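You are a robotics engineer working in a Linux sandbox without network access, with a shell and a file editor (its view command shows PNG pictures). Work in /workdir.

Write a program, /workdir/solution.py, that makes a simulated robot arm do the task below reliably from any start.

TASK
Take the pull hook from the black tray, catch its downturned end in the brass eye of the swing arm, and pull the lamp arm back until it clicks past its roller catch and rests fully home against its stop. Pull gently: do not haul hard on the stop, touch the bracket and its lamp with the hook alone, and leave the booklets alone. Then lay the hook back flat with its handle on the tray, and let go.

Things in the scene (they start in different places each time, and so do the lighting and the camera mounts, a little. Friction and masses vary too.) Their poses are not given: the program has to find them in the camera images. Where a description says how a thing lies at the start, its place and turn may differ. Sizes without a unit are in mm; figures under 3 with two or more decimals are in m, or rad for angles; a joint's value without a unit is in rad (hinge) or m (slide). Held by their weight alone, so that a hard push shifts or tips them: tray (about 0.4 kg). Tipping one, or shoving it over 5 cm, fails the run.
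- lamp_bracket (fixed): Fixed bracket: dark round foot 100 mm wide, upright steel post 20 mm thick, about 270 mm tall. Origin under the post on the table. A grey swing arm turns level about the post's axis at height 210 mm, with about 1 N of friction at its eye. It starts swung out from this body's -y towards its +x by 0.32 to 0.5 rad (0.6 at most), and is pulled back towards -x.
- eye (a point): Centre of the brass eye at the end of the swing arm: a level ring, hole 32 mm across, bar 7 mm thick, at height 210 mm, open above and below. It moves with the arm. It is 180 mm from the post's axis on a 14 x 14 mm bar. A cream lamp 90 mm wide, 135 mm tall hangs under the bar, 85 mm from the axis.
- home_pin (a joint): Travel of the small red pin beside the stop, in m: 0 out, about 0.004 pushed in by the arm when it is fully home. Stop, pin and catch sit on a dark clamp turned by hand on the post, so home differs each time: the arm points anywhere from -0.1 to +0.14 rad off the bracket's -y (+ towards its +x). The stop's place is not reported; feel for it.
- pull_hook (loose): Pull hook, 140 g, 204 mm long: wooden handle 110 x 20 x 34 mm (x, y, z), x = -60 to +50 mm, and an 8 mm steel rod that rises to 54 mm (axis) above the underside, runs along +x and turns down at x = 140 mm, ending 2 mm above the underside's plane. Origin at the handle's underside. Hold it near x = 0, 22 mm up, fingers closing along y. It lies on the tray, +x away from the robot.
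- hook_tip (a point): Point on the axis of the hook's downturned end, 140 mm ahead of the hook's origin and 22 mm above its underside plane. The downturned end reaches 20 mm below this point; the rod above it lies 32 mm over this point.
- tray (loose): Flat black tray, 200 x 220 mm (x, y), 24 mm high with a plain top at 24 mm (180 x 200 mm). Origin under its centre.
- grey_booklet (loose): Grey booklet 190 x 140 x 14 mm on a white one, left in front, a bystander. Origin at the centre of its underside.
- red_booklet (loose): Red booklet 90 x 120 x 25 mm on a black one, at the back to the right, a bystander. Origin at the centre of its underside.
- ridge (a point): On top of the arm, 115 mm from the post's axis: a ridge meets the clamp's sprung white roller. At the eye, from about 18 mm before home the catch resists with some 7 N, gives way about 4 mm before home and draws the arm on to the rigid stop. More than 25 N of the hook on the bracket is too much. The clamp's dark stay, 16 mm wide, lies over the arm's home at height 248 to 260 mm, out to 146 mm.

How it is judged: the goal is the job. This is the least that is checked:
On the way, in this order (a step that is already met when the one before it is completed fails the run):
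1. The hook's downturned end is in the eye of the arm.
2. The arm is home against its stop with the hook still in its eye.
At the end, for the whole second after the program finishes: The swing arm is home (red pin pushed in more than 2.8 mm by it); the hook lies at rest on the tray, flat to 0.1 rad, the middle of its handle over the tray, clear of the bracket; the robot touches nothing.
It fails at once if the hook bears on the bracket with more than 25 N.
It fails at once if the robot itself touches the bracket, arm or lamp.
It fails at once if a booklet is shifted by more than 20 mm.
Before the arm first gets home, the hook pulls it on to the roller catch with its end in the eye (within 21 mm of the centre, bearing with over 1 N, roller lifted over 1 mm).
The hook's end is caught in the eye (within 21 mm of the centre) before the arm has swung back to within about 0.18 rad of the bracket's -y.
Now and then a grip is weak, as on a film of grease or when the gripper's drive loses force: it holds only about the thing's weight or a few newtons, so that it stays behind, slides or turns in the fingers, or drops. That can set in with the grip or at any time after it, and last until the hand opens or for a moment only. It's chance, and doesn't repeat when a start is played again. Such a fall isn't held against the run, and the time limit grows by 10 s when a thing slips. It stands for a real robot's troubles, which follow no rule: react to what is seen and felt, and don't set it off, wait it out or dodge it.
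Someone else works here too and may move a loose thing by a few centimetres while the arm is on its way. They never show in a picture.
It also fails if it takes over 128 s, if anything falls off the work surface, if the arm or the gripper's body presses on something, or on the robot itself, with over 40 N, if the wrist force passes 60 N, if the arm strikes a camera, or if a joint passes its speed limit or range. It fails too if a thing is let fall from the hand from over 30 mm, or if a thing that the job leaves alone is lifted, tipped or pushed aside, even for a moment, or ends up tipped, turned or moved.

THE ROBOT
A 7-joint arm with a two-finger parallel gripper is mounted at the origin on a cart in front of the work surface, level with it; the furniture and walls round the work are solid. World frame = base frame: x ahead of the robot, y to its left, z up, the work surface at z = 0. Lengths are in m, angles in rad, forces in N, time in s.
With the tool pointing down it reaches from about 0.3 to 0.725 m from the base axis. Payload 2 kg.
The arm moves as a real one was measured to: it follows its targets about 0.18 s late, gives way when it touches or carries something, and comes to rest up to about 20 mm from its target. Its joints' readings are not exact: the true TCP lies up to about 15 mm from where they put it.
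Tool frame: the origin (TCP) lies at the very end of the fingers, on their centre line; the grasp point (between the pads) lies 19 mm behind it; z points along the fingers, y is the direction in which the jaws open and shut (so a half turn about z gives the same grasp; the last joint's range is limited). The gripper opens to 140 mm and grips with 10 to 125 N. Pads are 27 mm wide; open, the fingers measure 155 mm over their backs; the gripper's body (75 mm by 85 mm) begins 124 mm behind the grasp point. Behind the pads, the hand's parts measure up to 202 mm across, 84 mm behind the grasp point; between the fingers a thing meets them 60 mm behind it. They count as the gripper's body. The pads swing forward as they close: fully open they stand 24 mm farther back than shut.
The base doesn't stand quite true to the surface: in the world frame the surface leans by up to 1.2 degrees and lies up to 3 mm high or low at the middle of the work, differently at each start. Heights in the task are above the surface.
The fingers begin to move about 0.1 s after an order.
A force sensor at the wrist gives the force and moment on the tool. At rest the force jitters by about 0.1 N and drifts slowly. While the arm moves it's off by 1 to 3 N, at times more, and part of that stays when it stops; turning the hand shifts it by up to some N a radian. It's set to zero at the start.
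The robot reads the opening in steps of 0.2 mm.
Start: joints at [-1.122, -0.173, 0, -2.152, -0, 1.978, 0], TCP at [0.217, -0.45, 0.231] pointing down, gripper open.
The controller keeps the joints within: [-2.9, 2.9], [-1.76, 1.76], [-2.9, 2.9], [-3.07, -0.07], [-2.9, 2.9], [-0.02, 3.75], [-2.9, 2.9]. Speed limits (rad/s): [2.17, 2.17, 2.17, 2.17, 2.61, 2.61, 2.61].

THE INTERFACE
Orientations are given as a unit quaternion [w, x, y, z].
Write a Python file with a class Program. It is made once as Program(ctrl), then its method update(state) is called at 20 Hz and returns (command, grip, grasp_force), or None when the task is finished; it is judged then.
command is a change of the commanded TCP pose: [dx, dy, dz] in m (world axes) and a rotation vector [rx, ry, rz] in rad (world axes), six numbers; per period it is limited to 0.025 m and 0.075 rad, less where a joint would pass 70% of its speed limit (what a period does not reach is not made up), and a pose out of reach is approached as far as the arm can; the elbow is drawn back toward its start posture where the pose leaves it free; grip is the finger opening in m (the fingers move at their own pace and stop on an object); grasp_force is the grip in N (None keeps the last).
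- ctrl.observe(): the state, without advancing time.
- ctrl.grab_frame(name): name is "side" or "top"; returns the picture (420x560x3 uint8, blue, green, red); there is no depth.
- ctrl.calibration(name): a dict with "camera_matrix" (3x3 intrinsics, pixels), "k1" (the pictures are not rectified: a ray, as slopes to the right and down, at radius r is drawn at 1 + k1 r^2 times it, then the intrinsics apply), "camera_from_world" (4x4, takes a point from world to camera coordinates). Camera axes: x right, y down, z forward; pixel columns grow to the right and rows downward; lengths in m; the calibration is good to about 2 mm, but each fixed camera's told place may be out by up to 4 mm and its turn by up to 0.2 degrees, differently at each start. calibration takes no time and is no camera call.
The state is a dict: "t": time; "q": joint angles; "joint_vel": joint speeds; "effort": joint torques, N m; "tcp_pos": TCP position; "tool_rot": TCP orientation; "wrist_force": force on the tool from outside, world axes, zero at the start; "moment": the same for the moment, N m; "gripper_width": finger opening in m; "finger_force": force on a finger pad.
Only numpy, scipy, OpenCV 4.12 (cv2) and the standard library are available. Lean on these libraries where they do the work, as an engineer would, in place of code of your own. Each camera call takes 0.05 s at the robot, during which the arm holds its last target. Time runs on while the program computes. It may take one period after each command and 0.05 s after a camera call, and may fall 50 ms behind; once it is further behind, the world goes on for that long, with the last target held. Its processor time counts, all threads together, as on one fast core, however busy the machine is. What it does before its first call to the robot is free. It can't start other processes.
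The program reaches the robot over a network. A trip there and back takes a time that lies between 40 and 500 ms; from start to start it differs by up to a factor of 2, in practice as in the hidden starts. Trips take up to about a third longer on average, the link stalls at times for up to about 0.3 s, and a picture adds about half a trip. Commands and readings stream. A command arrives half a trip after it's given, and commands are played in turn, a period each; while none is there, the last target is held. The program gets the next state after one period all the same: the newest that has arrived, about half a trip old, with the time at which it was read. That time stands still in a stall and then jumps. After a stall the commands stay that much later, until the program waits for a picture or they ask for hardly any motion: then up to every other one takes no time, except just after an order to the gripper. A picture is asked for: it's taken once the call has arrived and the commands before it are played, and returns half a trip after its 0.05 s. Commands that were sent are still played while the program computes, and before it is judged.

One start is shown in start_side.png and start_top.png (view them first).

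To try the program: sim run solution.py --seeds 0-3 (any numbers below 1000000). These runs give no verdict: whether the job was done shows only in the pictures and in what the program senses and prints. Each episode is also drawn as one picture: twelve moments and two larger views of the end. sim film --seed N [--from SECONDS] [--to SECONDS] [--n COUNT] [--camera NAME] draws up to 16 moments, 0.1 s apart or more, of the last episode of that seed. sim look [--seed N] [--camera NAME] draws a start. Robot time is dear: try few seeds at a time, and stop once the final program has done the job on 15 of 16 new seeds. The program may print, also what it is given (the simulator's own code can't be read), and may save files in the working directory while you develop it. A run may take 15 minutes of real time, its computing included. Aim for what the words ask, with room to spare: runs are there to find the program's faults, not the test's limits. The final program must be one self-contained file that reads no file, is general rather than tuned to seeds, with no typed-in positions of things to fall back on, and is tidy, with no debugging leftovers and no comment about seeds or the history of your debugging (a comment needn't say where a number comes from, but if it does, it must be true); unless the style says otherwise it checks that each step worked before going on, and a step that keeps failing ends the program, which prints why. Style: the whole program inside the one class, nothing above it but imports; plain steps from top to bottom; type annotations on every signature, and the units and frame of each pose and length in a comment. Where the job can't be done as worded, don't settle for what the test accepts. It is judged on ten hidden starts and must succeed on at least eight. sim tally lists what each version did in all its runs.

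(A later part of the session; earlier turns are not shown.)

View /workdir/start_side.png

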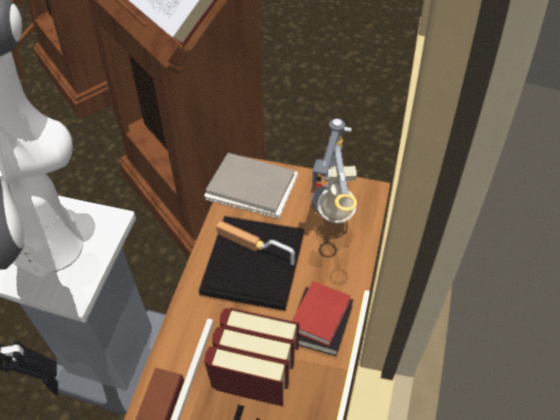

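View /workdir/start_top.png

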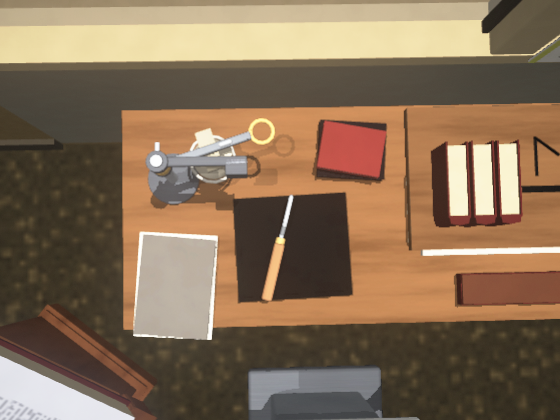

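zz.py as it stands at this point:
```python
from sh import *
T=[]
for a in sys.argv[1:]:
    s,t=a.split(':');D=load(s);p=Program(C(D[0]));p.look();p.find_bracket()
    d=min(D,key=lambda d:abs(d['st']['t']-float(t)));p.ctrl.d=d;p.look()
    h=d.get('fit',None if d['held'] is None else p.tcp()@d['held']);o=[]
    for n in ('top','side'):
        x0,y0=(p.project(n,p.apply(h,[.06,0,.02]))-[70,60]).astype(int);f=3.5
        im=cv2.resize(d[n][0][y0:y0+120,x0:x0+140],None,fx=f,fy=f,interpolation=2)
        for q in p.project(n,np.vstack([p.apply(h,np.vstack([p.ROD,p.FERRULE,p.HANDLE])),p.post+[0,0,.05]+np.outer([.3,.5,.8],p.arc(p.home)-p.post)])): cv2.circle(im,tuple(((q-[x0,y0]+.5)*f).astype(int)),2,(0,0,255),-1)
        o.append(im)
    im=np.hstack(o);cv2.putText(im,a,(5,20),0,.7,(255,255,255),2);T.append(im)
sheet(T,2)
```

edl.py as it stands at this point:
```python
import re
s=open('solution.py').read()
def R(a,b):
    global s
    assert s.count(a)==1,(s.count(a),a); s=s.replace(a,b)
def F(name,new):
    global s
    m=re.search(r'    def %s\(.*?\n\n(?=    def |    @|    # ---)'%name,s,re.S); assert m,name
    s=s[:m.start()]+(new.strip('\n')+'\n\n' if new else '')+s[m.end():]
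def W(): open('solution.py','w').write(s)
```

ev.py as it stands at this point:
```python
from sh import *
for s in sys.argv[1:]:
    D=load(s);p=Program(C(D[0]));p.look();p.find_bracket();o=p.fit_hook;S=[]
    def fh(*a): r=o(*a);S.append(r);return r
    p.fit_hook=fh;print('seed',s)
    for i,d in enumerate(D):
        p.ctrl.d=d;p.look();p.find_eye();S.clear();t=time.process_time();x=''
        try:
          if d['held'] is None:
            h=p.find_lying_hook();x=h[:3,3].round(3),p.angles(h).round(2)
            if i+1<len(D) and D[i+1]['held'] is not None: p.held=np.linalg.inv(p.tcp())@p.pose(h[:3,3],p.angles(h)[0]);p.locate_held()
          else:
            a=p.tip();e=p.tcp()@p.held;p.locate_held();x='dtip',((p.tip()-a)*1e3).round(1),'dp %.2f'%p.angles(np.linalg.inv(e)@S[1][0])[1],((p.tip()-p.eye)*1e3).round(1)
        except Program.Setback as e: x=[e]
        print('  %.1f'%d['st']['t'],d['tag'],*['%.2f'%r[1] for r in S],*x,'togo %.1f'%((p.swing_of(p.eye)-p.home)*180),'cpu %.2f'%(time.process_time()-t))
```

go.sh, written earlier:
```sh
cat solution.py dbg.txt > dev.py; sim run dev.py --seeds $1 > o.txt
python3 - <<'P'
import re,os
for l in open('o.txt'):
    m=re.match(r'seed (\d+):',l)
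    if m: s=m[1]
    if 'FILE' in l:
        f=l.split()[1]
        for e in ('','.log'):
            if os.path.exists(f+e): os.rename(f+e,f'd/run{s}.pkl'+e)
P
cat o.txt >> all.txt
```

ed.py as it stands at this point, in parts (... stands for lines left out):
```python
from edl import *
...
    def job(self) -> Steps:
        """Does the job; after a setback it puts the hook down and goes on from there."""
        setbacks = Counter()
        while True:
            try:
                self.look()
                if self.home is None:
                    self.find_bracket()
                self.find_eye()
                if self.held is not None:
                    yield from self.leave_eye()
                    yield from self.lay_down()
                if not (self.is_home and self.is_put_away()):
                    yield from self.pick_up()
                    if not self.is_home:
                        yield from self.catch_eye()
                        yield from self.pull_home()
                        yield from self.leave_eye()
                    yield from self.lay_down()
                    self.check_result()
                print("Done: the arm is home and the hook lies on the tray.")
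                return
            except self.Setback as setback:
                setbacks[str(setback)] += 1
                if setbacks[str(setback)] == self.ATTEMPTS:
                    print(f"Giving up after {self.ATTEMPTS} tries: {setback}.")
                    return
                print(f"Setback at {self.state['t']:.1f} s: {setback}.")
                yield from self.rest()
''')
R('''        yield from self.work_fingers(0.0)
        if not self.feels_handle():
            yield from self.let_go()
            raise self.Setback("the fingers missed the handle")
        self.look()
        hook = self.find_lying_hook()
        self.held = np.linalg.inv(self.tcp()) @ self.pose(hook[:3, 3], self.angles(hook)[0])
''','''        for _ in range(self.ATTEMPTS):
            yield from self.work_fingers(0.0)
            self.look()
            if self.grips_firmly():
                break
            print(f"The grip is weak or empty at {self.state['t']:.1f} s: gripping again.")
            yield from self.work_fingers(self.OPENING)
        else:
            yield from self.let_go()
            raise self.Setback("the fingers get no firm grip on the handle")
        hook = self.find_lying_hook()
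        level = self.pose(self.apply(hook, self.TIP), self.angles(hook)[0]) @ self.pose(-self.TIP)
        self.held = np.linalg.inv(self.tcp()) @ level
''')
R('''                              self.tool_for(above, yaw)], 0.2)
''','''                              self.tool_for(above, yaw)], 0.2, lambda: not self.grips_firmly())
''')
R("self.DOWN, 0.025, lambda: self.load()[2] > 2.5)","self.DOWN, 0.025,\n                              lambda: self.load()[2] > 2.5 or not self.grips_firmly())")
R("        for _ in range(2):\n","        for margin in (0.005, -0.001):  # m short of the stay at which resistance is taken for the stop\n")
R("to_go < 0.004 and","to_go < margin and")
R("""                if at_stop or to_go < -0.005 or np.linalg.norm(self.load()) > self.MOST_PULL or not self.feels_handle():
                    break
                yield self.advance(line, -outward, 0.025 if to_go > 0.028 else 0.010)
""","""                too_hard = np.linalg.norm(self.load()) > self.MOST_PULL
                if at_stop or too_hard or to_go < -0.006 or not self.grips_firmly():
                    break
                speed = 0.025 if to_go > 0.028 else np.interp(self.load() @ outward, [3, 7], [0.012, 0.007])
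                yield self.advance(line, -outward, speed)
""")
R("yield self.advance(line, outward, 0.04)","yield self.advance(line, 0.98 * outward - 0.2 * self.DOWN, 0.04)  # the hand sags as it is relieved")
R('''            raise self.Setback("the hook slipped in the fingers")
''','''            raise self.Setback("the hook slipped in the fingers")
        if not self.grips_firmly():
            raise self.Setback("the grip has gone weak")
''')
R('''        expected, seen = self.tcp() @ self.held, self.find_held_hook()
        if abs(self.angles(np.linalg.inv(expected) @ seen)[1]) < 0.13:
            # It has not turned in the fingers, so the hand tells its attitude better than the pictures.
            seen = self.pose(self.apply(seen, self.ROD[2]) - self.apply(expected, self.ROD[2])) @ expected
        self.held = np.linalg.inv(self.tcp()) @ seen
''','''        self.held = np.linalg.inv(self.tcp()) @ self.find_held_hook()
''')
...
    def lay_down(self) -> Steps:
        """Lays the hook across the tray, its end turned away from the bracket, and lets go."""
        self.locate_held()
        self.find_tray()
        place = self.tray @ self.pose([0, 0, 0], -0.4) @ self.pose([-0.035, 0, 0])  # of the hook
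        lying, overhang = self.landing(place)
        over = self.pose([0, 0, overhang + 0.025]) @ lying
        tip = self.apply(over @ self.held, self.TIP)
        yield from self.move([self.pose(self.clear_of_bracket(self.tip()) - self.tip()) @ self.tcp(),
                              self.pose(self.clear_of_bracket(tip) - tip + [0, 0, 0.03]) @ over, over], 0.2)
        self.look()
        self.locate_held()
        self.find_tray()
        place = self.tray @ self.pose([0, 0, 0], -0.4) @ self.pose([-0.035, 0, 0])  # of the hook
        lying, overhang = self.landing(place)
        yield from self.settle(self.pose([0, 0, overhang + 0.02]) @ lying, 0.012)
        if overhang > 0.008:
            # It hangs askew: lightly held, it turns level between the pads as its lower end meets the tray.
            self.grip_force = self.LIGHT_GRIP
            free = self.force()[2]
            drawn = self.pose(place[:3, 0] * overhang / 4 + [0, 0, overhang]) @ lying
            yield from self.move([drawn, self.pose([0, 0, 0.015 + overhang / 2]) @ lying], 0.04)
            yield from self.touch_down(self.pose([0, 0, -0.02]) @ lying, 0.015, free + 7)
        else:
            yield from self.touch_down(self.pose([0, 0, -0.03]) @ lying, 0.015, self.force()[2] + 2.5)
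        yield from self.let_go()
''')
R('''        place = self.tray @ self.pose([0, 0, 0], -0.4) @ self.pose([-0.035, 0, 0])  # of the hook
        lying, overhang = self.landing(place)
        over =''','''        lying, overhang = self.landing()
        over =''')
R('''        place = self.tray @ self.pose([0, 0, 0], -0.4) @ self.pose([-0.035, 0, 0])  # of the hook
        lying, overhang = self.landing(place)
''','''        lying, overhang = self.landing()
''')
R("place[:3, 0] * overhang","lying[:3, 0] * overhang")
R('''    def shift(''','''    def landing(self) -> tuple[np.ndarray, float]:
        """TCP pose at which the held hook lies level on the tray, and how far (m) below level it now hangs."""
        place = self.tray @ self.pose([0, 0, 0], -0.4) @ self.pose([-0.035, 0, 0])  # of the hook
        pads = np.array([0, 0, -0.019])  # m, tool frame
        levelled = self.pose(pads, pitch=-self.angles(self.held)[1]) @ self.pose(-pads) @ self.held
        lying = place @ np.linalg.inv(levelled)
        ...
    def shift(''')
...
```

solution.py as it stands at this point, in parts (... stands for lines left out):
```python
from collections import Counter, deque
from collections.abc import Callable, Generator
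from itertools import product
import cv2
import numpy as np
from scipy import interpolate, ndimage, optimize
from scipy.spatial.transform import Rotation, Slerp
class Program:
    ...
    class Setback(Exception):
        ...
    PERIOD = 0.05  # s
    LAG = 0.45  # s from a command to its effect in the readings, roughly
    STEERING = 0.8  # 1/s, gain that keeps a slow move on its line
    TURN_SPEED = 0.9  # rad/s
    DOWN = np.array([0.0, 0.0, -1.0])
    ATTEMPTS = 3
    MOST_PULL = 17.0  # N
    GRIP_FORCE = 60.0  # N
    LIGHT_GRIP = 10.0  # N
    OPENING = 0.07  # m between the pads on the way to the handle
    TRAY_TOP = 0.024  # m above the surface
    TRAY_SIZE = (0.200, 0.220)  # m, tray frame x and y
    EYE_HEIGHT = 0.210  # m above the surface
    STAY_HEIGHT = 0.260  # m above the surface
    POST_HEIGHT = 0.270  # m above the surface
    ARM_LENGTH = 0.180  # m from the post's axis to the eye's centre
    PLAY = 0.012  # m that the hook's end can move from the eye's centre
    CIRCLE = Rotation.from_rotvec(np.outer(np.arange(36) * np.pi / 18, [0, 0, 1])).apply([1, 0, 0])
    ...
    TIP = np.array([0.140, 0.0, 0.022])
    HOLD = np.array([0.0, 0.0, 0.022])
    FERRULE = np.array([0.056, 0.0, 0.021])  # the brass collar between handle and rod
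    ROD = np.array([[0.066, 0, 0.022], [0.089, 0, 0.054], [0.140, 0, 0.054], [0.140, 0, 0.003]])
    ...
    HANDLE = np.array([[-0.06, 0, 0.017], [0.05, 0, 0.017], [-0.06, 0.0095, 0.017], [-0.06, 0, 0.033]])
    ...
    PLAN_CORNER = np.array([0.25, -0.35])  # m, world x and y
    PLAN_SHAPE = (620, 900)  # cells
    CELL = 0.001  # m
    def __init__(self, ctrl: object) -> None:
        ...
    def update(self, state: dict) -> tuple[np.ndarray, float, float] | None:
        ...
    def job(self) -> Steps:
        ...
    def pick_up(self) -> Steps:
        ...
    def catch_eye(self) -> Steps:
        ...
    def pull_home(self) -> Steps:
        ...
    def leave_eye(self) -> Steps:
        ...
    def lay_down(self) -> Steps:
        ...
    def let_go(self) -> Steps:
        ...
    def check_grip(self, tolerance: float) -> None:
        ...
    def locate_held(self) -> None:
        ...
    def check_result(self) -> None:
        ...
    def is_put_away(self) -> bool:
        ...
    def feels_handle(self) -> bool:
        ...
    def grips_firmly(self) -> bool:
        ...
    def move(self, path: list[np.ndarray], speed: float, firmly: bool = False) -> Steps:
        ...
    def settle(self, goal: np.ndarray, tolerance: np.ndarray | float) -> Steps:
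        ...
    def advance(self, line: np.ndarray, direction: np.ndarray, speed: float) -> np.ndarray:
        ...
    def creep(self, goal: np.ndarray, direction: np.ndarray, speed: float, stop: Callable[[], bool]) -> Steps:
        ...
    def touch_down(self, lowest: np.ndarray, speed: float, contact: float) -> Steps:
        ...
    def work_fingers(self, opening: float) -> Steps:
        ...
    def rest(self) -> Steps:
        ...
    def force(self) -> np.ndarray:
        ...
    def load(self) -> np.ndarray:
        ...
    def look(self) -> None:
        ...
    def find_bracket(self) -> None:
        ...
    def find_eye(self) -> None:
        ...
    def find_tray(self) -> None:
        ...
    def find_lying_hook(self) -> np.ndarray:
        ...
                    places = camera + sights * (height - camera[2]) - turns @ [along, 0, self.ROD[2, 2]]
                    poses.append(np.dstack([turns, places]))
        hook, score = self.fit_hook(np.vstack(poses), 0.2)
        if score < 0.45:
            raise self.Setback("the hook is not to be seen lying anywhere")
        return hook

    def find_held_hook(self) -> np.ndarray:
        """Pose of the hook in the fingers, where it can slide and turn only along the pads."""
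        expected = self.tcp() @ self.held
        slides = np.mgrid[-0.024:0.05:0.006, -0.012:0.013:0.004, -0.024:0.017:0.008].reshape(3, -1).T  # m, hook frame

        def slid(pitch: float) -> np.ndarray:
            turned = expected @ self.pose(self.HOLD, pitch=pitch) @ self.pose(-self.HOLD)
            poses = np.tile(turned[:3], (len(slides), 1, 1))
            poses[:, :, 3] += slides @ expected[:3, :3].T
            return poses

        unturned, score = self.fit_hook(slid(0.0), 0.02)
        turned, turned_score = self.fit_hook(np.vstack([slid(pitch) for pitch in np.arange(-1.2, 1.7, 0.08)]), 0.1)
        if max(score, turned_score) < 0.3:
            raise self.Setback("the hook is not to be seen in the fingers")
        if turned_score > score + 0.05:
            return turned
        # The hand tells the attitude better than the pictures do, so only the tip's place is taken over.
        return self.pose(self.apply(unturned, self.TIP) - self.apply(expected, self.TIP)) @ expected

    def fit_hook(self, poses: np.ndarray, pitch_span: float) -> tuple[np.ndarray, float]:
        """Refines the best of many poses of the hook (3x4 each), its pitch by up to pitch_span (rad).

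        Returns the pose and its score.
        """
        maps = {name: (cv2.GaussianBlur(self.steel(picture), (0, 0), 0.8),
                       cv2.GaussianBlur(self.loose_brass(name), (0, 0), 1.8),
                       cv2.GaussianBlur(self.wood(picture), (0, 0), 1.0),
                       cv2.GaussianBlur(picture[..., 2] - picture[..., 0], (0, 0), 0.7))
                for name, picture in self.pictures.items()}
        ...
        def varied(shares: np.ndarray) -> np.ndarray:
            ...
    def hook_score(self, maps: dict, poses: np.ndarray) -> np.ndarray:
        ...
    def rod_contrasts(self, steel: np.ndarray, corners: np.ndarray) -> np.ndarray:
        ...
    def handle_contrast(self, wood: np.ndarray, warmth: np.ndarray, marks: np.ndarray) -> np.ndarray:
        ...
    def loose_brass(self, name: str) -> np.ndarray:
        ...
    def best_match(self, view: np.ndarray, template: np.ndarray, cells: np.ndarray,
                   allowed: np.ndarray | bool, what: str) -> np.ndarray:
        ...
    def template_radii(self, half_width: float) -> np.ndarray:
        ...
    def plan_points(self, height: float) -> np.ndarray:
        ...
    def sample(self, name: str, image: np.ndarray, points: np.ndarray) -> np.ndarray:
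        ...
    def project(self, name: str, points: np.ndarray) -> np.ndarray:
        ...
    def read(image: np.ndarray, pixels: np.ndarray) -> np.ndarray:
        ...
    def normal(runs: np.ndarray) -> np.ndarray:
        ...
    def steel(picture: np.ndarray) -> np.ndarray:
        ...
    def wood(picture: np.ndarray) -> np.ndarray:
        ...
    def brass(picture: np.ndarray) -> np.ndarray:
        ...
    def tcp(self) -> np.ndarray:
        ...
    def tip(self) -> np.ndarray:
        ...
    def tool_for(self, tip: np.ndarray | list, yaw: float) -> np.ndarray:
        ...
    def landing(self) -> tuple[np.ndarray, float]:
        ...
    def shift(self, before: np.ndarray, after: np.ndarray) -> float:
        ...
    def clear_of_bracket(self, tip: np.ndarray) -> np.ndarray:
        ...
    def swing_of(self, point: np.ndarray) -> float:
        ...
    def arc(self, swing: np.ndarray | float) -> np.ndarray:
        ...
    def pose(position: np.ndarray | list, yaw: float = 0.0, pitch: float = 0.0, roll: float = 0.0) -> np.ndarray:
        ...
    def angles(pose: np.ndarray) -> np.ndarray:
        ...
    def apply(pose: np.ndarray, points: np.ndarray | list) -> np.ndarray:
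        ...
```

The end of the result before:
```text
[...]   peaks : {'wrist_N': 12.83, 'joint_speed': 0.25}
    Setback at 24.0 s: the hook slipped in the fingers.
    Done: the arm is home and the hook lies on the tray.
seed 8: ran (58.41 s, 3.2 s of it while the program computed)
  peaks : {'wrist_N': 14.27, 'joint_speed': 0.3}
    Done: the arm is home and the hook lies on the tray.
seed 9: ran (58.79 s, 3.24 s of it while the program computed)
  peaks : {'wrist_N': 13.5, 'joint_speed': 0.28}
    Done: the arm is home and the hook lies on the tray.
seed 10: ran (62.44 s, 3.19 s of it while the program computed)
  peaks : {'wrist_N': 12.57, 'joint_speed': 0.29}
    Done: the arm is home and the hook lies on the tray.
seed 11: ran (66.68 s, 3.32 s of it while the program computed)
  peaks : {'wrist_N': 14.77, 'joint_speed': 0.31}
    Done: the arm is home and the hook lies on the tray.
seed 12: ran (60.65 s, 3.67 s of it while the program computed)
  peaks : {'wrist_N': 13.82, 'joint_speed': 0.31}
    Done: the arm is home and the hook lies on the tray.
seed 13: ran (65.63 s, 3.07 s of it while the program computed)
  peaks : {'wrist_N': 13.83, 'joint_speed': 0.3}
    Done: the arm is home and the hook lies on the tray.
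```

```bash
cd /workdir; awk '/^seed 5:/,/^seed 8:/' o.txt; awk '/^seed 11:/,/^seed 12:/' o.txt; python3 zz.py 5:22.5 5:24 5:26 5:31 3:70 9:70 11:70 12:70; sim tally
```

View /workdir/pics/z.png

```text
seed 5: ran (91.07 s, 5.82 s of it while the program computed)
  peaks (forces smoothed over 0.04 s; joint_speed as a share of its limit): {'wrist_N': 12.83, 'joint_speed': 0.25}
  printed:
    FILE /workdir/d/r1641.pkl
      0.6 sc 0.91 [448. -11.  21.] [ 0.38 -0.01 -0.  ] tcp [ 217. -450.  228.] F [-0.1  0.1 -0. ] w 140.1 ff 0 togo 61.6 
    == 0.0 pick_up
      6.8 sc 0.69 [449.  -9.  18.] [ 0.37 -0.04  0.01] tcp [443. -11.  85.] F [-0.7 -1.6 -0. ] w 70.0 ff 0 togo 61.6 
      11.9 sc 0.67 [449.  -9.  17.] [ 0.36 -0.04 -0.  ] tcp [449. -11.  22.] F [-2.2 -1.6  5.1] w 70.0 ff 3 togo 61.6 
      16.0 sc 0.68 [448.  -3.  15.] [ 0.32 -0.06 -0.01] tcp [454. -12.  31.] F [-1.  -1.6 -1.3] w 17.7 ff 59 togo 61.6 
      18.0 sc 0.67/0.67 [438.  -1.  50.] [0.32 0.02 0.01] tcp [447. -12.  59.] F [-0.7 -1.3 -1.8] w 17.7 ff 60 togo 61.6 dtip [-0.5  2.3 -2. ] dpitch 0.000 tip-eye [-136.5  -14.9 -141.1]
    == 17.3 catch_eye
      22.3 sc 0.42/0.42 [565.  41. 229.] [ 0.14 -0.    0.01] tcp [573.  27. 240.] F [-0.6 -1.2 -1.8] w 17.7 ff 60 togo 61.6 dtip [-2.5  1.3 -1. ] dpitch 0.000 tip-eye [-4.9  2.4 41.6]
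      24.0 sc 0.35/0.38 [576.  38. 200.] [0.13 0.   0.  ] tcp [577.  27. 237.] F [-0.7 -1.1 -1.4] w 17.7 ff 60 togo 61.6 dtip [  7.5  -2.4 -26.8] dpitch 0.000 tip-eye [ 6.4 -1.  11.4]
    Setback at 24.0 s: the hook slipped in the fingers.
    == 23.3 rest
      25.3 sc 0.35/0.38 [576.  37. 200.] [0.13 0.   0.  ] tcp [577.  27. 237.] F [-1.  -1.3 -1.7] w 17.7 ff 60 togo 61.6 dtip [ 0.  -0.2  0.6] dpitch 0.000 tip-eye [ 6.4 -1.3 12.1]
    == 24.6 lay_down
      29.6 sc 0.58/0.58 [433.  14.  78.] [-0.28  0.05 -0.01] tcp [439.   2.  90.] F [-0.6 -0.6 -1.3] w 17.7 ff 60 togo 61.6 dtip [-7.6  2.2 25.4] dpitch 0.000 tip-eye [-139.8  -82.  -116.8]
      38.0 sc 0.69 [445.   6.  19.] [-0.24 -0.01  0.03] tcp [458.  -0. 101.] F [-0.9 -0.7 -0. ] w 70.0 ff 0 togo 61.6 
    == 37.3 pick_up
      40.1 sc 0.67 [446.   6.  19.] [-0.25 -0.02  0.02] tcp [445.   2.  90.] F [-0.8 -0.7 -0.1] w 70.0 ff 0 togo 61.6 
      45.0 sc 0.65 [447.   7.  20.] [-0.27  0.01 -0.  ] tcp [447.   7.  22.] F [-2.7 -0.9  6. ] w 70.0 ff 3 togo 61.6 
      49.3 sc 0.67 [448.  11.  20.] [-0.29 -0.   -0.  ] tcp [448.   7.  32.] F [-0.6 -0.7 -1.2] w 17.7 ff 59 togo 61.6 
      51.4 sc 0.66/0.66 [445.  11.  48.] [-0.29  0.01 -0.  ] tcp [444.   7.  60.] F [-0.6 -0.4 -1.8] w 17.7 ff 59 togo 61.6 dtip [0.9 0.4 0.6] dpitch 0.000 tip-eye [-128.4  -85.5 -141.5]
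    == 50.7 catch_eye
      56.0 sc 0.41/0.41 [569.  42. 230.] [ 0.15  0.   -0.01] tcp [568.  30. 242.] F [-1.  -1.4 -1.6] w 17.7 ff 59 togo 61.6 dtip [ 1.9  7.7 -0.4] dpitch 0.000 tip-eye [-0.9  5.3 41.8]
      58.5 sc 0.43/0.43 [569.  37. 228.] [0.13 0.01 0.  ] tcp [568.  27. 239.] F [-0.9 -1.2 -1.5] w 17.7 ff 59 togo 61.6 dtip [ 0.9 -1.5  0.2] dpitch 0.000 tip-eye [ 0.2 -2.  38.8]
      61.7 sc 0.44/0.44 [568.  38. 187.] [0.13 0.01 0.  ] tcp [567.  27. 198.] F [-1.  -1.3 -1.4] w 17.7 ff 59 togo 61.6 dtip [-0.5  0.4 -0.1] dpitch 0.000 tip-eye [-1.1 -1.7 -2. ]
    == 61.0 pull_home
      73.3 sc 0.56/0.56 [504.  30. 186.] [0.13 0.05 0.01] tcp [503.  20. 198.] F [-0.7 -1.4 -1.5] w 17.7 ff 59 togo 0.4 dtip [ 0.4 -0.2 -0.6] dpitch 0.000 tip-eye [-4.3 -1.  -8.3]
      73.3 sc 0.56/0.56 [504.  30. 186.] [0.13 0.05 0.01] tcp [503.  20. 198.] F [-0.7 -1.4 -1.5] w 17.7 ff 59 togo 0.4 dtip [ 0.1 -0.3  0.1] dpitch 0.000 tip-eye [-4.2 -1.3 -8.2]
    == 72.6 leave_eye
      76.6 sc 0.51/0.52 [512.  32. 244.] [0.13 0.05 0.01] tcp [510.  20. 256.] F [-0.6 -1.1 -1.5] w 17.7 ff 59 togo 0.4 dtip [1.1 1.5 0.1] dpitch 0.000 tip-eye [ 3.8  0.9 49. ]
      76.6 sc 0.51/0.52 [512.  32. 244.] [0.13 0.05 0.01] tcp [510.  20. 256.] F [-0.6 -1.1 -1.5] w 17.7 ff 59 togo 0.4 dtip [-0.2 -0.2 -0. ] dpitch 0.000 tip-eye [ 3.7  0.7 49. ]
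    == 75.9 lay_down
      81.0 sc 0.64/0.64 [428.   4.  55.] [-0.25  0.03 -0.01] tcp [428.  -2.  67.] F [-0.4 -0.6 -1.4] w 17.7 ff 59 togo 0.4 dtip [-5.8 -3.4 -0. ] dpitch 0.000 tip-eye [ -83.1  -79.2 -138.1]
      89.2 sc 0.69 [446.  12.  21.] [-0.3   0.01  0.03] tcp [456.   9. 102.] F [-0.9 -0.7 -0.2] w 70.0 ff 0 togo 0.4 
    Done: the arm is home and the hook lies on the tray.
    == 88.5 
seed 8: ran (58.41 s, 3.2 s of it while the program computed)
seed 11: ran (66.68 s, 3.32 s of it while the program computed)
  peaks (forces smoothed over 0.04 s; joint_speed as a share of its limit): {'wrist_N': 14.77, 'joint_speed': 0.31}
  printed:
    FILE /workdir/d/r1678.pkl
      0.9 sc 0.88 [413. 114.  19.] [-0.1  -0.02  0.01] tcp [ 217. -450.  228.] F [-0.1 -0.1 -0.2] w 140.1 ff 0 togo 42.5 
    == 0.0 pick_up
      7.2 sc 0.75 [415. 115.  16.] [-0.14 -0.06 -0.03] tcp [407. 112.  84.] F [0.8 0.5 0.3] w 70.0 ff 0 togo 42.5 
      13.5 sc 0.71 [414. 114.  17.] [-0.1  -0.03  0.03] tcp [415. 114.  21.] F [-2.2 -0.1  9.3] w 70.0 ff 5 togo 42.5 
      19.4 sc 0.74 [414. 113.  19.] [-0.12 -0.02  0.02] tcp [412. 113.  32.] F [ 0.9  0.3 -0.7] w 17.7 ff 59 togo 42.5 
      22.1 sc 0.74/0.74 [414. 113.  45.] [-0.12  0.   -0.  ] tcp [412. 113.  57.] F [ 0.8  0.1 -1.3] w 17.7 ff 59 togo 42.5 dtip [ 0.5  0.8 -1.8] dpitch 0.000 tip-eye [-138.1   30.8 -143.4]
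    == 20.9 catch_eye
      28.0 sc 0.59/0.60 [551.  46. 231.] [ 0.21  0.01 -0.01] tcp [546.  36. 243.] F [ 0.7  0.5 -1.3] w 17.7 ff 59 togo 42.5 dtip [ 3.3 10.2 -0.1] dpitch 0.000 tip-eye [-2.6  9.5 41.5]
      30.2 sc 0.63/0.64 [551.  39. 228.] [0.18 0.01 0.  ] tcp [546.  29. 241.] F [ 0.9  0.3 -1.2] w 17.7 ff 59 togo 42.5 dtip [-0.5 -0.8 -0.4] dpitch 0.000 tip-eye [-2.2 -1.1 38.5]
      34.0 sc 0.62/0.63 [553.  40. 186.] [0.18 0.   0.  ] tcp [549.  30. 197.] F [ 0.9  0.4 -1.2] w 17.7 ff 59 togo 42.5 dtip [-0.2 -0.9  0.9] dpitch 0.000 tip-eye [-0.3 -1.1 -2.4]
    == 32.8 pull_home
      45.5 sc 0.69/0.70 [514.  31. 190.] [0.19 0.04 0.01] tcp [510.  22. 201.] F [ 0.9  0.3 -1.5] w 17.7 ff 59 togo 1.8 dtip [-0.1 -0.9  0.5] dpitch 0.000 tip-eye [ 1.2 -2.  -4.3]
      45.5 sc 0.69/0.70 [514.  31. 189.] [0.19 0.04 0.01] tcp [510.  22. 201.] F [ 0.9  0.3 -1.5] w 17.7 ff 59 togo 1.8 dtip [ 0.1  0.4 -0.4] dpitch 0.000 tip-eye [ 1.3 -1.6 -4.8]
    == 44.3 leave_eye
      49.1 sc 0.70/0.70 [516.  34. 248.] [0.19 0.05 0.01] tcp [512.  23. 261.] F [ 1.   0.4 -1.5] w 17.7 ff 59 togo 2.2 dtip [ 0.1  1.4 -0.5] dpitch 0.000 tip-eye [ 2.6  1.3 54. ]
      49.1 sc 0.70/0.70 [516.  34. 249.] [0.19 0.05 0.01] tcp [512.  23. 261.] F [ 1.   0.4 -1.5] w 17.7 ff 59 togo 2.2 dtip [ 0.3 -0.   0. ] dpitch 0.000 tip-eye [ 2.9  1.2 54. ]
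    == 48.1 lay_down
      54.8 sc 0.70/0.70 [400. 105.  57.] [-0.34  0.03 -0.01] tcp [399. 107.  69.] F [ 0.5 -0.1 -1.3] w 17.7 ff 59 togo 2.2 dtip [-8.1 -7.9  0.5] dpitch 0.000 tip-eye [-118.7    0.6 -134.9]
      64.8 sc 0.69 [420. 112.  18.] [-0.36 -0.02  0.03] tcp [430. 117.  98.] F [ 0.6 -0.   0.1] w 70.0 ff 0 togo 2.2 
    Done: the arm is home and the hook lies on the tray.
    == 63.6 
seed 12: ran (60.65 s, 3.67 s of it while the program computed)
version 1, probe.py: 2 runs, on seeds 0-1; peak wrist force 0 N, highest fall 0 mm, largest shift of a thing to be left alone 0 mm
version 2, probe.py: 10 runs, on seeds 2-11; peak wrist force 0 N, highest fall 0 mm, largest shift of a thing to be left alone 0 mm
version 3, exp.py: 1 runs, on seeds 0; peak wrist force 9 N, highest fall 0 mm, largest shift of a thing to be left alone 0 mm
version 4, dev.py: 2 runs, on seeds 0-1; peak wrist force 16 N, highest fall 0 mm, largest shift of a thing to be left alone 0 mm
version 5, dev.py: 6 runs, on seeds 2-7; peak wrist force 18 N, highest fall 0 mm, largest shift of a thing to be left alone 0 mm
version 6, dev.py: 8 runs, on seeds 3,5,8-13; peak wrist force 15 N, highest fall 0 mm, largest shift of a thing to be left alone 0 mm
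The program as it stands hasn't run.
```

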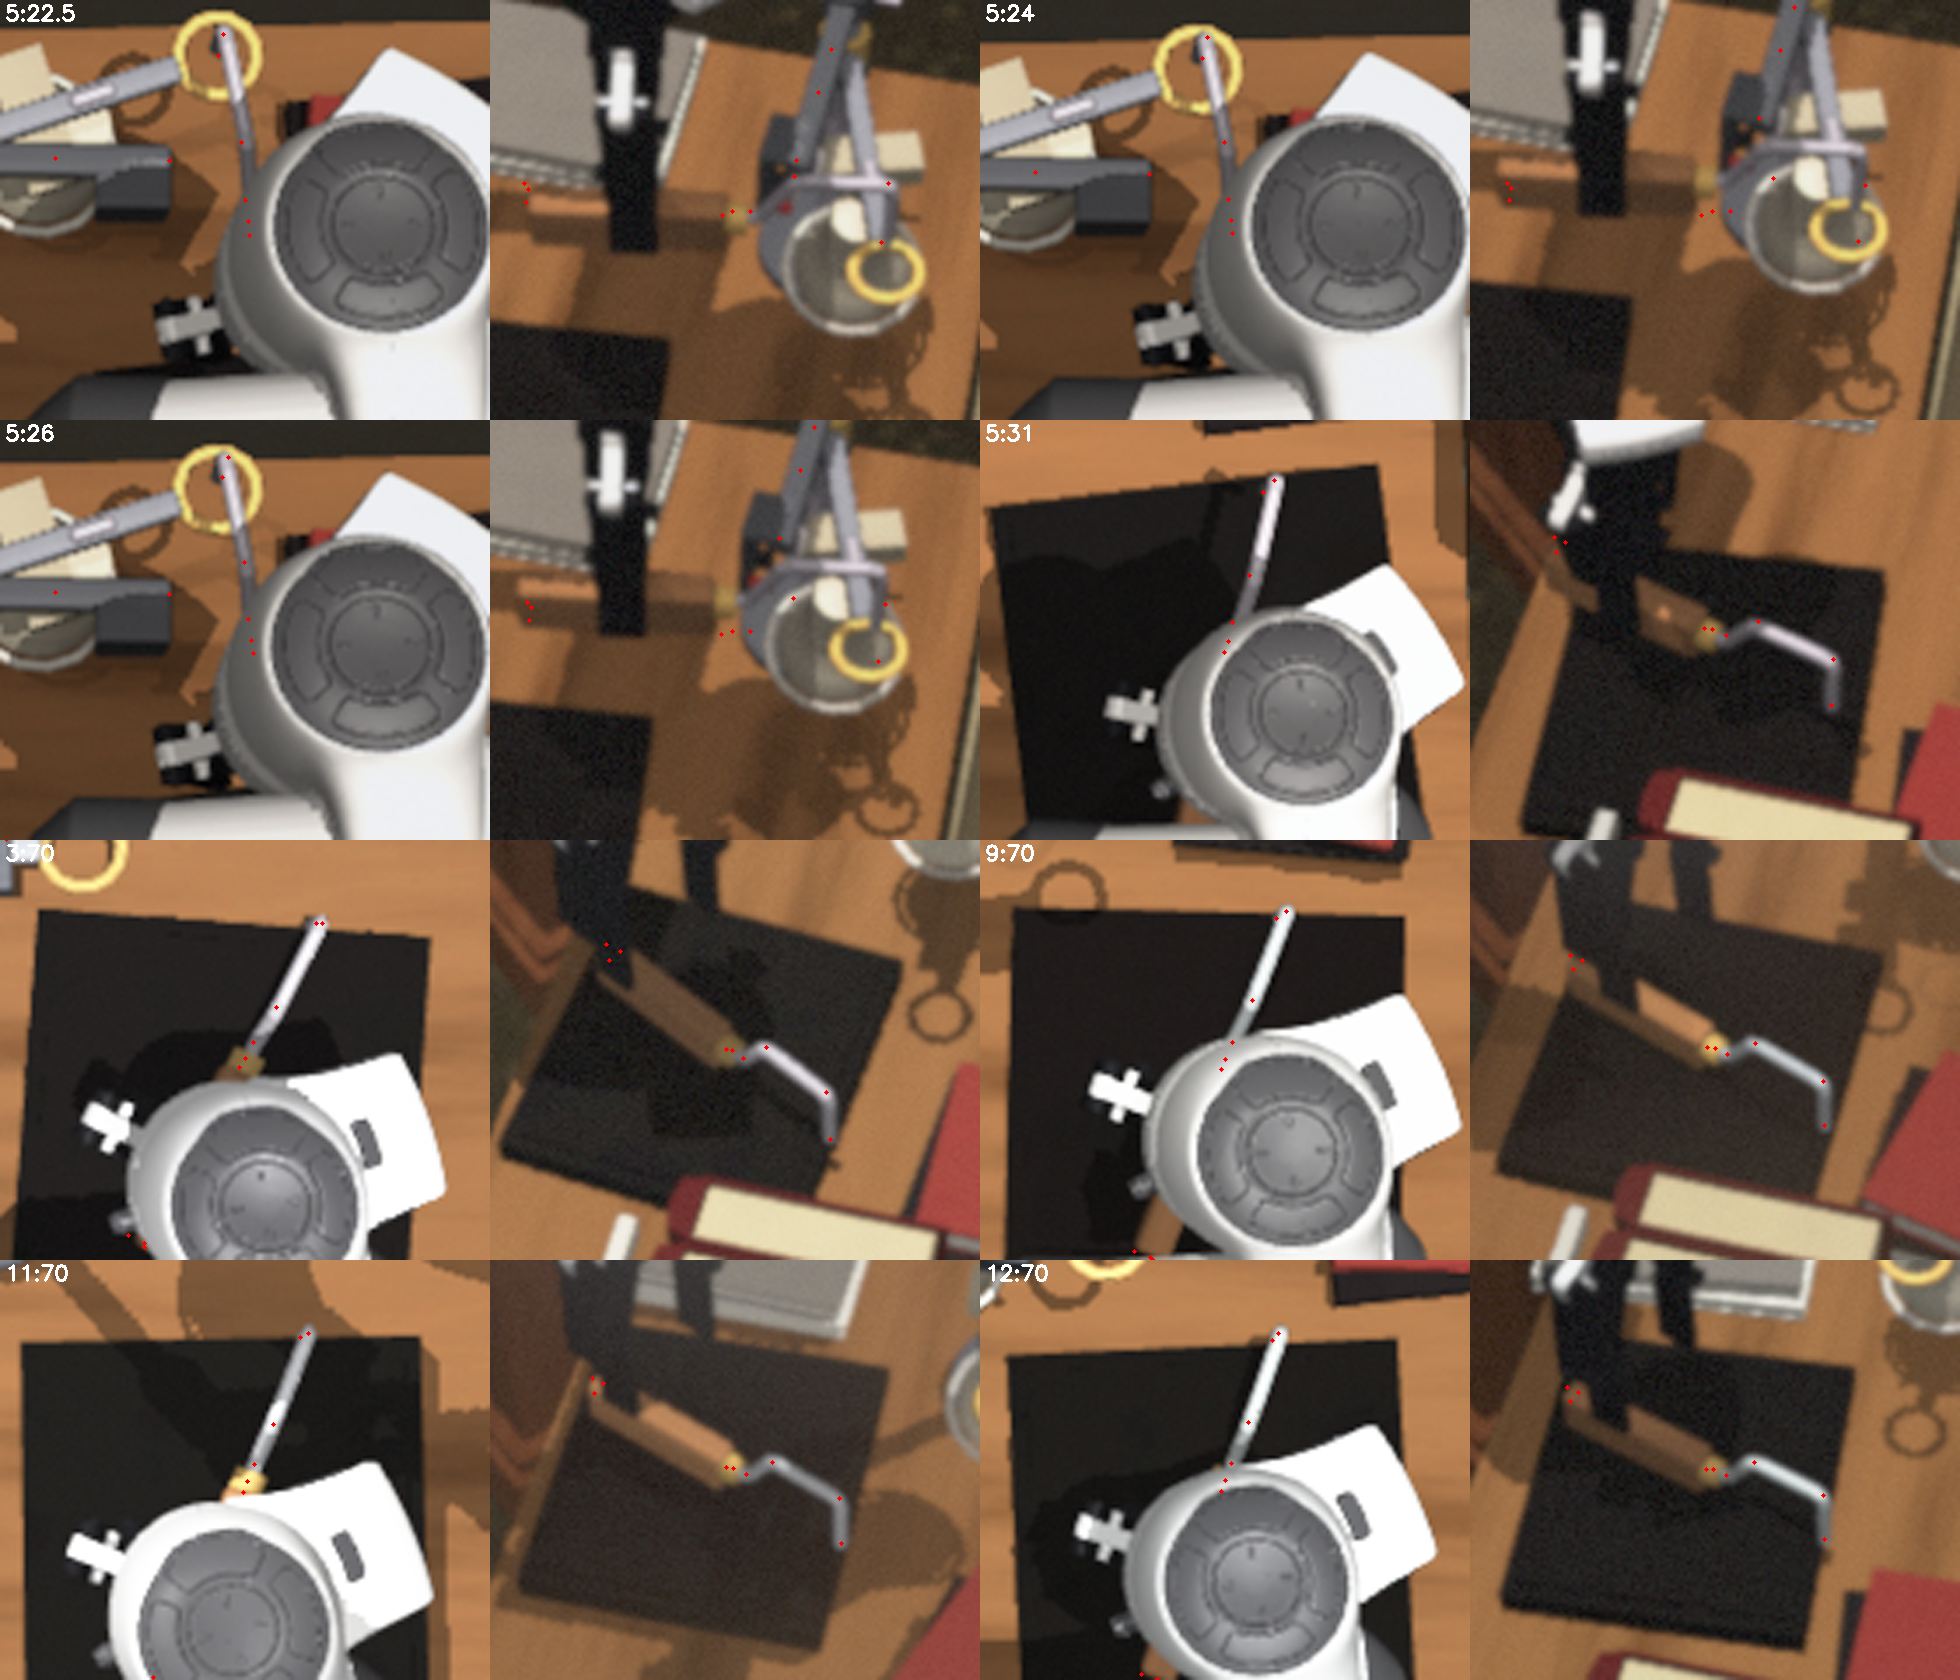

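```bash
cd /workdir; cat > ed.py <<'E'
from edl import *
F('find_held_hook','''
    def find_held_hook(self) -> np.ndarray:
        """Pose of the hook in the fingers, where it can slide and turn only along the pads."""
        expected = self.tcp() @ self.held

        def slid(slides: np.ndarray, pitch: float) -> np.ndarray:
            turned = expected @ self.pose(self.HOLD, pitch=pitch) @ self.pose(-self.HOLD)
            poses = np.tile(turned[:3], (len(slides), 1, 1))
            poses[:, :, 3] += slides @ expected[:3, :3].T
            return poses

        near = np.mgrid[-0.009:0.01:0.003, -0.014:0.015:0.002, -0.006:0.007:0.003].reshape(3, -1).T  # m, hook frame
        far = np.mgrid[-0.024:0.05:0.006, -0.009:0.01:0.003, -0.024:0.013:0.006].reshape(3, -1).T  # m, hook frame
        hook, score = self.fit_hook(slid(near, 0.0), 0.02)
        slipped, slipped_score = self.fit_hook(np.vstack([slid(far, p) for p in np.arange(-1.2, 1.7, 0.08)]), 0.1)
        if max(score, slipped_score) < 0.28:
            raise self.Setback("the hook is not to be seen in the fingers")
        if slipped_score > score + 0.05:
            hook = slipped
        # The hand tells the attitude better than the pictures do, but for a clear turn between the pads.
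        pitch = Rotation.from_matrix(expected[:3, :3].T @ hook[:3, :3]).as_rotvec()[1]
        if abs(pitch) > 0.08:
            expected = expected @ self.pose([0, 0, 0], pitch=pitch)
        return self.pose(self.apply(hook, self.TIP) - self.apply(expected, self.TIP)) @ expected
''')
R('''        levelled = self.pose(pads, pitch=-self.angles(self.held)[1]) @ self.pose(-pads) @ self.held
''','''        droop = np.arctan2(self.held[2, 0], self.held[0, 0])  # rad
        levelled = self.pose(pads, pitch=droop) @ self.pose(-pads) @ self.held
''')
W()
E
python3 ed.py; python3 ev.py 5 | sed -n 5,12p
cat > inj.txt <<'E'

_Q=Program
class Program(_Q):
    on=0;t0=None
    def update(s,st):
        r=super().update(st)
        if r is None: return r
        if s.t0 is None and s.tag==TAG: s.t0=st['t']
        if s.on==0 and s.t0 is not None and st['t']>s.t0+DELAY: s.on=1;print('INJECT',st['t'])
        if s.on==1 and (r[1]>.021 or st['t']>s.t0+DELAY+DUR): s.on=2
        return (r[0],WID,10) if s.on==1 else r
E
cat > inj.sh <<'E'
cp dbg.txt dbg0.txt; (echo "$2"; cat inj.txt) >> dbg.txt; sh go.sh $1; mv dbg0.txt dbg.txt; cut -c1-190 o.txt
E
sh inj.sh 8 "TAG,DELAY,DUR,WID='pull_home',4.5,99,.01985"; sh inj.sh 9 "TAG,DELAY,DUR,WID='catch_eye',2.5,99,.01993"
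```

```text
  16.0 pick_up 0.68 0.68 0.68 [ 0.448 -0.003  0.015] [ 0.32 -0.06 -0.01] togo 61.6 cpu 0.50
  18.0 pick_up 0.67 0.67 dtip [ 0.7 -0.   0.6] dp -0.05 [-136.3  -15.5 -141. ] togo 61.6 cpu 0.23
  22.3 catch_eye 0.42 0.42 dtip [-2.9  2.5 -1.2] dp -0.02 [-5.1  3.  41.5] togo 61.6 cpu 0.22
  24.0 catch_eye 0.39 0.38 dtip [ 3.  -1.5  0.4] dp 0.28 [ 1.5  0.4 38.4] togo 61.6 cpu 0.23
  25.3 rest 0.39 0.39 dtip [ 0.  0. -0.] dp -0.03 [ 1.5  0.4 38.4] togo 61.6 cpu 0.26
  29.6 lay_down 0.58 0.58 dtip [-4.9 -1.5 -1.3] dp -0.00 [-139.6  -82.3 -116.9] togo 61.6 cpu 0.26
  38.0 lay_down 0.69 [0.445 0.006 0.019] [-0.24 -0.01  0.03] togo 61.6 cpu 0.25
  40.1 pick_up 0.67 [0.446 0.006 0.019] [-0.25 -0.02  0.02] togo 61.6 cpu 0.21
seed 8: ran (103.28 s, 6.08 s of it while the program computed)
  peaks (forces smoothed over 0.04 s; joint_speed as a share of its limit): {'wrist_N': 14.33, 'joint_speed': 0.3}
  printed:
    FILE /workdir/d/r1843.pkl
      0.7 sc 0.92 [428.  62.  24.] [-0.2  -0.01 -0.01] tcp [ 217. -450.  228.] F [-0.3 -0.1 -0. ] w 140.1 ff 0 togo 86.0 
    == 0.0 pick_up
      6.7 sc 0.76 [429.  62.  21.] [-0.22 -0.05 -0.03] tcp [422.  61.  90.] F [ 2.2 -0.4 -0.1] w 70.0 ff 0 togo 86.0 
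      12.5 sc 0.70 [429.  62.  23.] [-0.2  -0.02  0.  ] tcp [429.  61.  26.] F [ 0.4 -0.4  5.6] w 70.0 ff 3 togo 86.0 
      16.7 sc 0.73 [429.  66.  22.] [-0.23 -0.02  0.03] tcp [433.  62.  35.] F [ 2.2 -0.3 -1.1] w 17.7 ff 59 togo 86.0 
      18.8 sc 0.68/0.68 [421.  64.  52.] [-0.23  0.02 -0.01] tcp [426.  61.  63.] F [ 2.2 -0.  -1.9] w 17.7 ff 60 togo 86.0 dtip [-0.   0.3 -0.7] dpitch 0.000 tip-eye [-133.8  -80.3 -138.2]
    == 18.1 catch_eye
      23.5 sc 0.56/0.56 [553.  77. 232.] [ 0.28  0.01 -0.02] tcp [556.  69. 242.] F [ 3.   0.5 -1.5] w 17.7 ff 60 togo 86.0 dtip [2.8 7.8 1.1] dpitch 0.000 tip-eye [-3.6  3.1 42.4]
      27.1 sc 0.60/0.61 [555.  77. 186.] [ 0.26  0.   -0.  ] tcp [559.  69. 197.] F [ 2.9  0.3 -1.2] w 17.7 ff 60 togo 86.0 dtip [-1.  -0.3 -1.6] dpitch 0.000 tip-eye [-1.1 -0.8 -2.8]
    == 26.3 pull_home
    INJECT 30.8167
      32.5 sc 0.67/0.67 [480.  51. 190.] [ 0.26 -0.01  0.  ] tcp [482.  46. 201.] F [ 5.5  0.7 -1.8] w 19.8 ff 3 togo 16.9 dtip [ 1.6 -3.   0.5] dpitch 0.000 tip-eye [-11.1  -5.7   3.5]
    Setback at 32.5 s: the grip has gone weak.
    == 31.8 rest
      33.9 sc 0.67/0.67 [480.  51. 189.] [ 0.26 -0.01  0.  ] tcp [482.  46. 201.] F [ 5.7  0.7 -2. ] w 19.8 ff 3 togo 16.9 dtip [ 0.3 -0.4 -0.6] dpitch 0.000 tip-eye [-10.8  -6.1   3. ]
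    == 33.1 leave_eye
      38.8 sc 0.67/0.67 [496.  59. 240.] [ 0.26 -0.02 -0.  ] tcp [499.  52. 251.] F [ 2.9  0.4 -1.7] w 19.8 ff 3 togo 17.3 dtip [-1.7  2.3  0.7] dpitch 0.000 tip-eye [ 3.8  3.2 54.9]
      38.8 sc 0.67/0.67 [495.  60. 239.] [ 0.26 -0.02 -0.  ] tcp [499.  52. 251.] F [ 2.9  0.4 -1.7] w 19.8 ff 3 togo 17.3 dtip [-0.2  1.2 -1.6] dpitch 0.000 tip-eye [ 3.6  4.4 53.3]
    == 38.0 lay_down
      43.5 sc 0.65/0.65 [412.  78.  55.] [-0.4   0.04  0.01] tcp [418.  78.  67.] F [ 1.8 -0.4 -1.6] w 19.8 ff 3 togo 17.3 dtip [-7.2 -8.3 -0. ] dpitch 0.000 tip-eye [ -85.   -69.4 -138.5]
      53.0 sc 0.68 [439.  86.  23.] [-0.41 -0.02 -0.01] tcp [448.  85. 102.] F [ 1.9 -0.3  0. ] w 70.0 ff 0 togo 17.3 
    == 52.2 pick_up
      55.1 sc 0.68 [441.  87.  19.] [-0.43 -0.06 -0.02] tcp [439.  86.  92.] F [ 1.9 -0.5  0.1] w 70.0 ff 0 togo 17.3 
      60.1 sc 0.67 [442.  87.  20.] [-0.43 -0.05 -0.02] tcp [440.  86.  26.] F [-0.3 -0.5  6.6] w 70.0 ff 3 togo 17.3 
      64.4 sc 0.66 [441.  88.  22.] [-0.43 -0.03  0.03] tcp [444.  87.  35.] F [ 1.7 -0.4 -1.4] w 17.7 ff 59 togo 17.3 
      66.5 sc 0.65/0.65 [433.  87.  52.] [-0.43  0.01 -0.01] tcp [438.  85.  63.] F [ 1.8 -0.5 -1.5] w 17.7 ff 59 togo 17.3 dtip [-0.1  0.4 -2.1] dpitch 0.000 tip-eye [ -65.5  -64.1 -137.9]
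    == 65.7 catch_eye
      70.7 sc 0.56/0.56 [479.  81. 234.] [ 0.08  0.02 -0.02] tcp [482.  76. 243.] F [ 2.9  0.  -1.7] w 17.7 ff 60 togo 17.3 dtip [1.9 5.6 1.9] dpitch 0.000 tip-eye [-7.5  0.5 42.6]
      72.5 sc 0.65/0.65 [489.  85. 229.] [ 0.07  0.   -0.  ] tcp [492.  81. 238.] F [ 2.7  0.3 -1.3] w 17.7 ff 60 togo 17.3 dtip [-0.   0.  -0.6] dpitch 0.000 tip-eye [ 2.7  2.7 40.1]
      75.8 sc 0.69/0.69 [487.  83. 187.] [ 0.06  0.   -0.  ] tcp [490.  78. 198.] F [ 2.8  0.  -1.1] w 17.7 ff 60 togo 17.3 dtip [ 0.3  0.5 -0.9] dpitch 0.000 tip-eye [ 0.5 -0.1 -0.9]
    == 75.1 pull_home
      86.0 sc 0.61/0.61 [462.  80. 187.] [ 0.06  0.05 -0.  ] tcp [465.  74. 196.] F [ 3.  -0.1 -1.5] w 17.7 ff 60 togo -1.1 dtip [-0.2  0.8  1.2] dpitch 0.000 tip-eye [-5.6 -3.3 -7.9]
      86.0 sc 0.61/0.61 [462.  80. 187.] [ 0.06  0.05 -0.  ] tcp [465.  74. 196.] F [ 3.  -0.1 -1.5] w 17.7 ff 60 togo -1.1 dtip [ 0.1 -0.  -0.1] dpitch 0.000 tip-eye [-5.5 -3.3 -8. ]
    == 85.2 leave_eye
      89.2 sc 0.58/0.58 [471.  83. 244.] [ 0.06  0.05 -0.01] tcp [473.  76. 254.] F [ 2.8  0.1 -1.8] w 17.7 ff 60 togo -0.7 dtip [ 0.8  0.5 -0. ] dpitch 0.000 tip-eye [ 3.2 -0.1 49.1]
      89.2 sc 0.58/0.58 [471.  82. 244.] [ 0.06  0.05 -0.01] tcp [473.  76. 254.] F [ 2.8  0.1 -1.8] w 17.7 ff 60 togo -0.7 dtip [-0.  -0.1  0.1] dpitch 0.000 tip-eye [ 3.2 -0.2 49.2]
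    == 88.5 lay_down
      93.4 sc 0.65/0.65 [413.  79.  54.] [-0.4   0.03 -0.  ] tcp [418.  79.  64.] F [ 1.7 -0.6 -1.4] w 17.7 ff 60 togo -1.1 dtip [-5.4 -5.6 -1.1] dpitch 0.000 tip-eye [ -65.   -66.  -139.1]
      101.5 sc 0.69 [440.  86.  23.] [-0.41 -0.01  0.01] tcp [449.  85. 105.] F [ 1.9 -0.4 -0. ] w 70.0 ff 0 togo -1.1 
    Done: the arm is home and the hook lies on the tray.
    == 100.7 
seed 8 drawn, picture: /workdir/pics/film_30_8.png
1 run
seed 9: ran (90.86 s, 5.2 s of it while the program computed)
  peaks (forces smoothed over 0.04 s; joint_speed as a share of its limit): {'wrist_N': 13.69, 'joint_speed': 0.33}
  printed:
    FILE /workdir/d/r1872.pkl
      0.7 sc 0.90 [455.  12.  27.] [ 0.18 -0.   -0.  ] tcp [ 217. -450.  228.] F [-0.2 -0.1 -0.1] w 140.1 ff 0 togo 59.0 
    == 0.0 pick_up
      6.7 sc 0.77 [456.  14.  23.] [ 0.16 -0.04 -0.02] tcp [450.  12.  92.] F [-0.5  1.4 -0.2] w 70.0 ff 0 togo 59.0 
      12.6 sc 0.75 [456.  14.  24.] [ 0.17 -0.02  0.  ] tcp [456.  12.  27.] F [-3.8  1.4  7.9] w 70.0 ff 4 togo 59.0 
      17.2 sc 0.76 [455.  19.  24.] [ 0.13 -0.03 -0.01] tcp [460.  11.  38.] F [-0.5  1.1 -1.5] w 17.7 ff 59 togo 59.0 
      19.6 sc 0.74/0.74 [448.  20.  53.] [ 0.13  0.02 -0.  ] tcp [454.  11.  65.] F [-0.6  1.4 -1.5] w 17.7 ff 59 togo 59.0 dtip [ 0.4  0.9 -1.7] dpitch 0.000 tip-eye [-126.7 -101.9 -137.5]
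    == 18.7 catch_eye
    INJECT 21.2083
    Setback at 21.6 s: the grip has gone weak.
    == 21.6 rest
      23.3 sc 0.66/0.66 [491.  29. 244.] [ 0.33  0.   -0.01] tcp [495.  19. 255.] F [-1.1  1.3 -1.6] w 20.0 ff 1 togo 59.0 dtip [3.1 2.2 0.3] dpitch 0.000 tip-eye [-90.9 -65.5  55.7]
    == 22.4 lay_down
      27.2 sc 0.66/0.66 [440.  53.  53.] [-0.44  0.04 -0.  ] tcp [445.  40.  66.] F [-0.4  0.7 -1.6] w 20.0 ff 1 togo 59.0 dtip [-8.1  3.2 -1.8] dpitch 0.000 tip-eye [-146.9 -146.2 -140.5]
      36.2 sc 0.68 [454.  47.  27.] [-0.37 -0.    0.01] tcp [472.  38. 106.] F [-0.3  0.7 -0.3] w 70.0 ff 0 togo 59.0 
    == 35.2 pick_up
      38.5 sc 0.67 [453.  48.  26.] [-0.36  0.01  0.02] tcp [456.  42.  96.] F [-0.1  0.7 -0.1] w 70.0 ff 0 togo 59.0 
      43.7 sc 0.69 [455.  47.  26.] [-0.37 -0.02  0.02] tcp [454.  47.  27.] F [-2.5  0.6  6.2] w 70.0 ff 3 togo 59.0 
      48.2 sc 0.74 [456.  56.  26.] [-0.4   0.    0.02] tcp [459.  48.  37.] F [-0.2  0.9 -1.4] w 17.7 ff 59 togo 59.0 
      50.3 sc 0.69/0.69 [449.  54.  53.] [-0.4   0.02 -0.01] tcp [453.  47.  65.] F [-0.4  0.7 -1.7] w 17.7 ff 59 togo 59.0 dtip [ 0.3 -0.  -0.4] dpitch 0.000 tip-eye [-135.3 -139.1 -137.7]
    == 49.4 catch_eye
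      55.3 sc 0.52/0.52 [586.  96. 232.] [ 0.31  0.   -0.01] tcp [586.  90. 243.] F [-0.8  1.1 -1.5] w 17.7 ff 59 togo 59.0 dtip [6.6 2.7 1. ] dpitch 0.000 tip-eye [ 5.   0.1 43.5]
      58.2 sc 0.48/0.48 [579.  99. 224.] [0.31 0.01 0.  ] tcp [580.  93. 235.] F [-0.8  1.3 -1.2] w 17.7 ff 59 togo 59.0 dtip [-0.7  0.2  0.7] dpitch 0.000 tip-eye [-1.4  1.8 34.3]
      61.5 sc 0.54/0.54 [576.  99. 187.] [0.3  0.01 0.  ] tcp [577.  91. 198.] F [-1.   1.3 -1.2] w 17.7 ff 59 togo 59.0 dtip [-0.1  1.3 -0.3] dpitch 0.000 tip-eye [-4.8  1.1 -1.5]
    == 60.6 pull_home
      73.2 sc 0.60/0.61 [523.  80. 188.] [0.31 0.04 0.01] tcp [525.  72. 199.] F [-0.9  1.2 -1.7] w 17.7 ff 59 togo -0.4 dtip [-0.5  0.2 -0.1] dpitch 0.000 tip-eye [-0.3  0.3 -5.5]
      73.2 sc 0.60/0.61 [523.  80. 188.] [0.31 0.04 0.01] tcp [525.  72. 199.] F [-0.9  1.2 -1.7] w 17.7 ff 59 togo -0.4 dtip [ 0.1  0.2 -0. ] dpitch 0.000 tip-eye [-0.2  0.5 -5.5]
    == 72.2 leave_eye
      76.6 sc 0.58/0.57 [526.  82. 247.] [0.31 0.04 0.01] tcp [528.  73. 259.] F [-1.1  1.2 -1.6] w 17.7 ff 59 togo -0.4 dtip [ 0.1  1.5 -1.3] dpitch 0.000 tip-eye [ 2.7  3.1 52.4]
      76.6 sc 0.57/0.58 [526.  82. 247.] [0.31 0.04 0.01] tcp [528.  73. 259.] F [-1.1  1.2 -1.6] w 17.7 ff 59 togo -0.4 dtip [-0. -0. -0.] dpitch 0.000 tip-eye [ 2.7  3.1 52.4]
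    == 75.7 lay_down
      81.0 sc 0.69/0.69 [440.  44.  57.] [-0.37  0.04 -0.01] tcp [442.  38.  68.] F [-0.2  0.8 -1.5] w 17.7 ff 59 togo -0.4 dtip [-6.7 -1.7  1.4] dpitch 0.000 tip-eye [ -86.4 -127.9 -135.9]
      89.0 sc 0.70 [455.  54.  26.] [-0.4   0.01  0.02] tcp [467.  47. 106.] F [-0.6  0.6 -0.3] w 70.0 ff 0 togo -0.4 
    Done: the arm is home and the hook lies on the tray.
    == 88.1 
seed 9 drawn, picture: /workdir/pics/film_31_9.png
1 run
```

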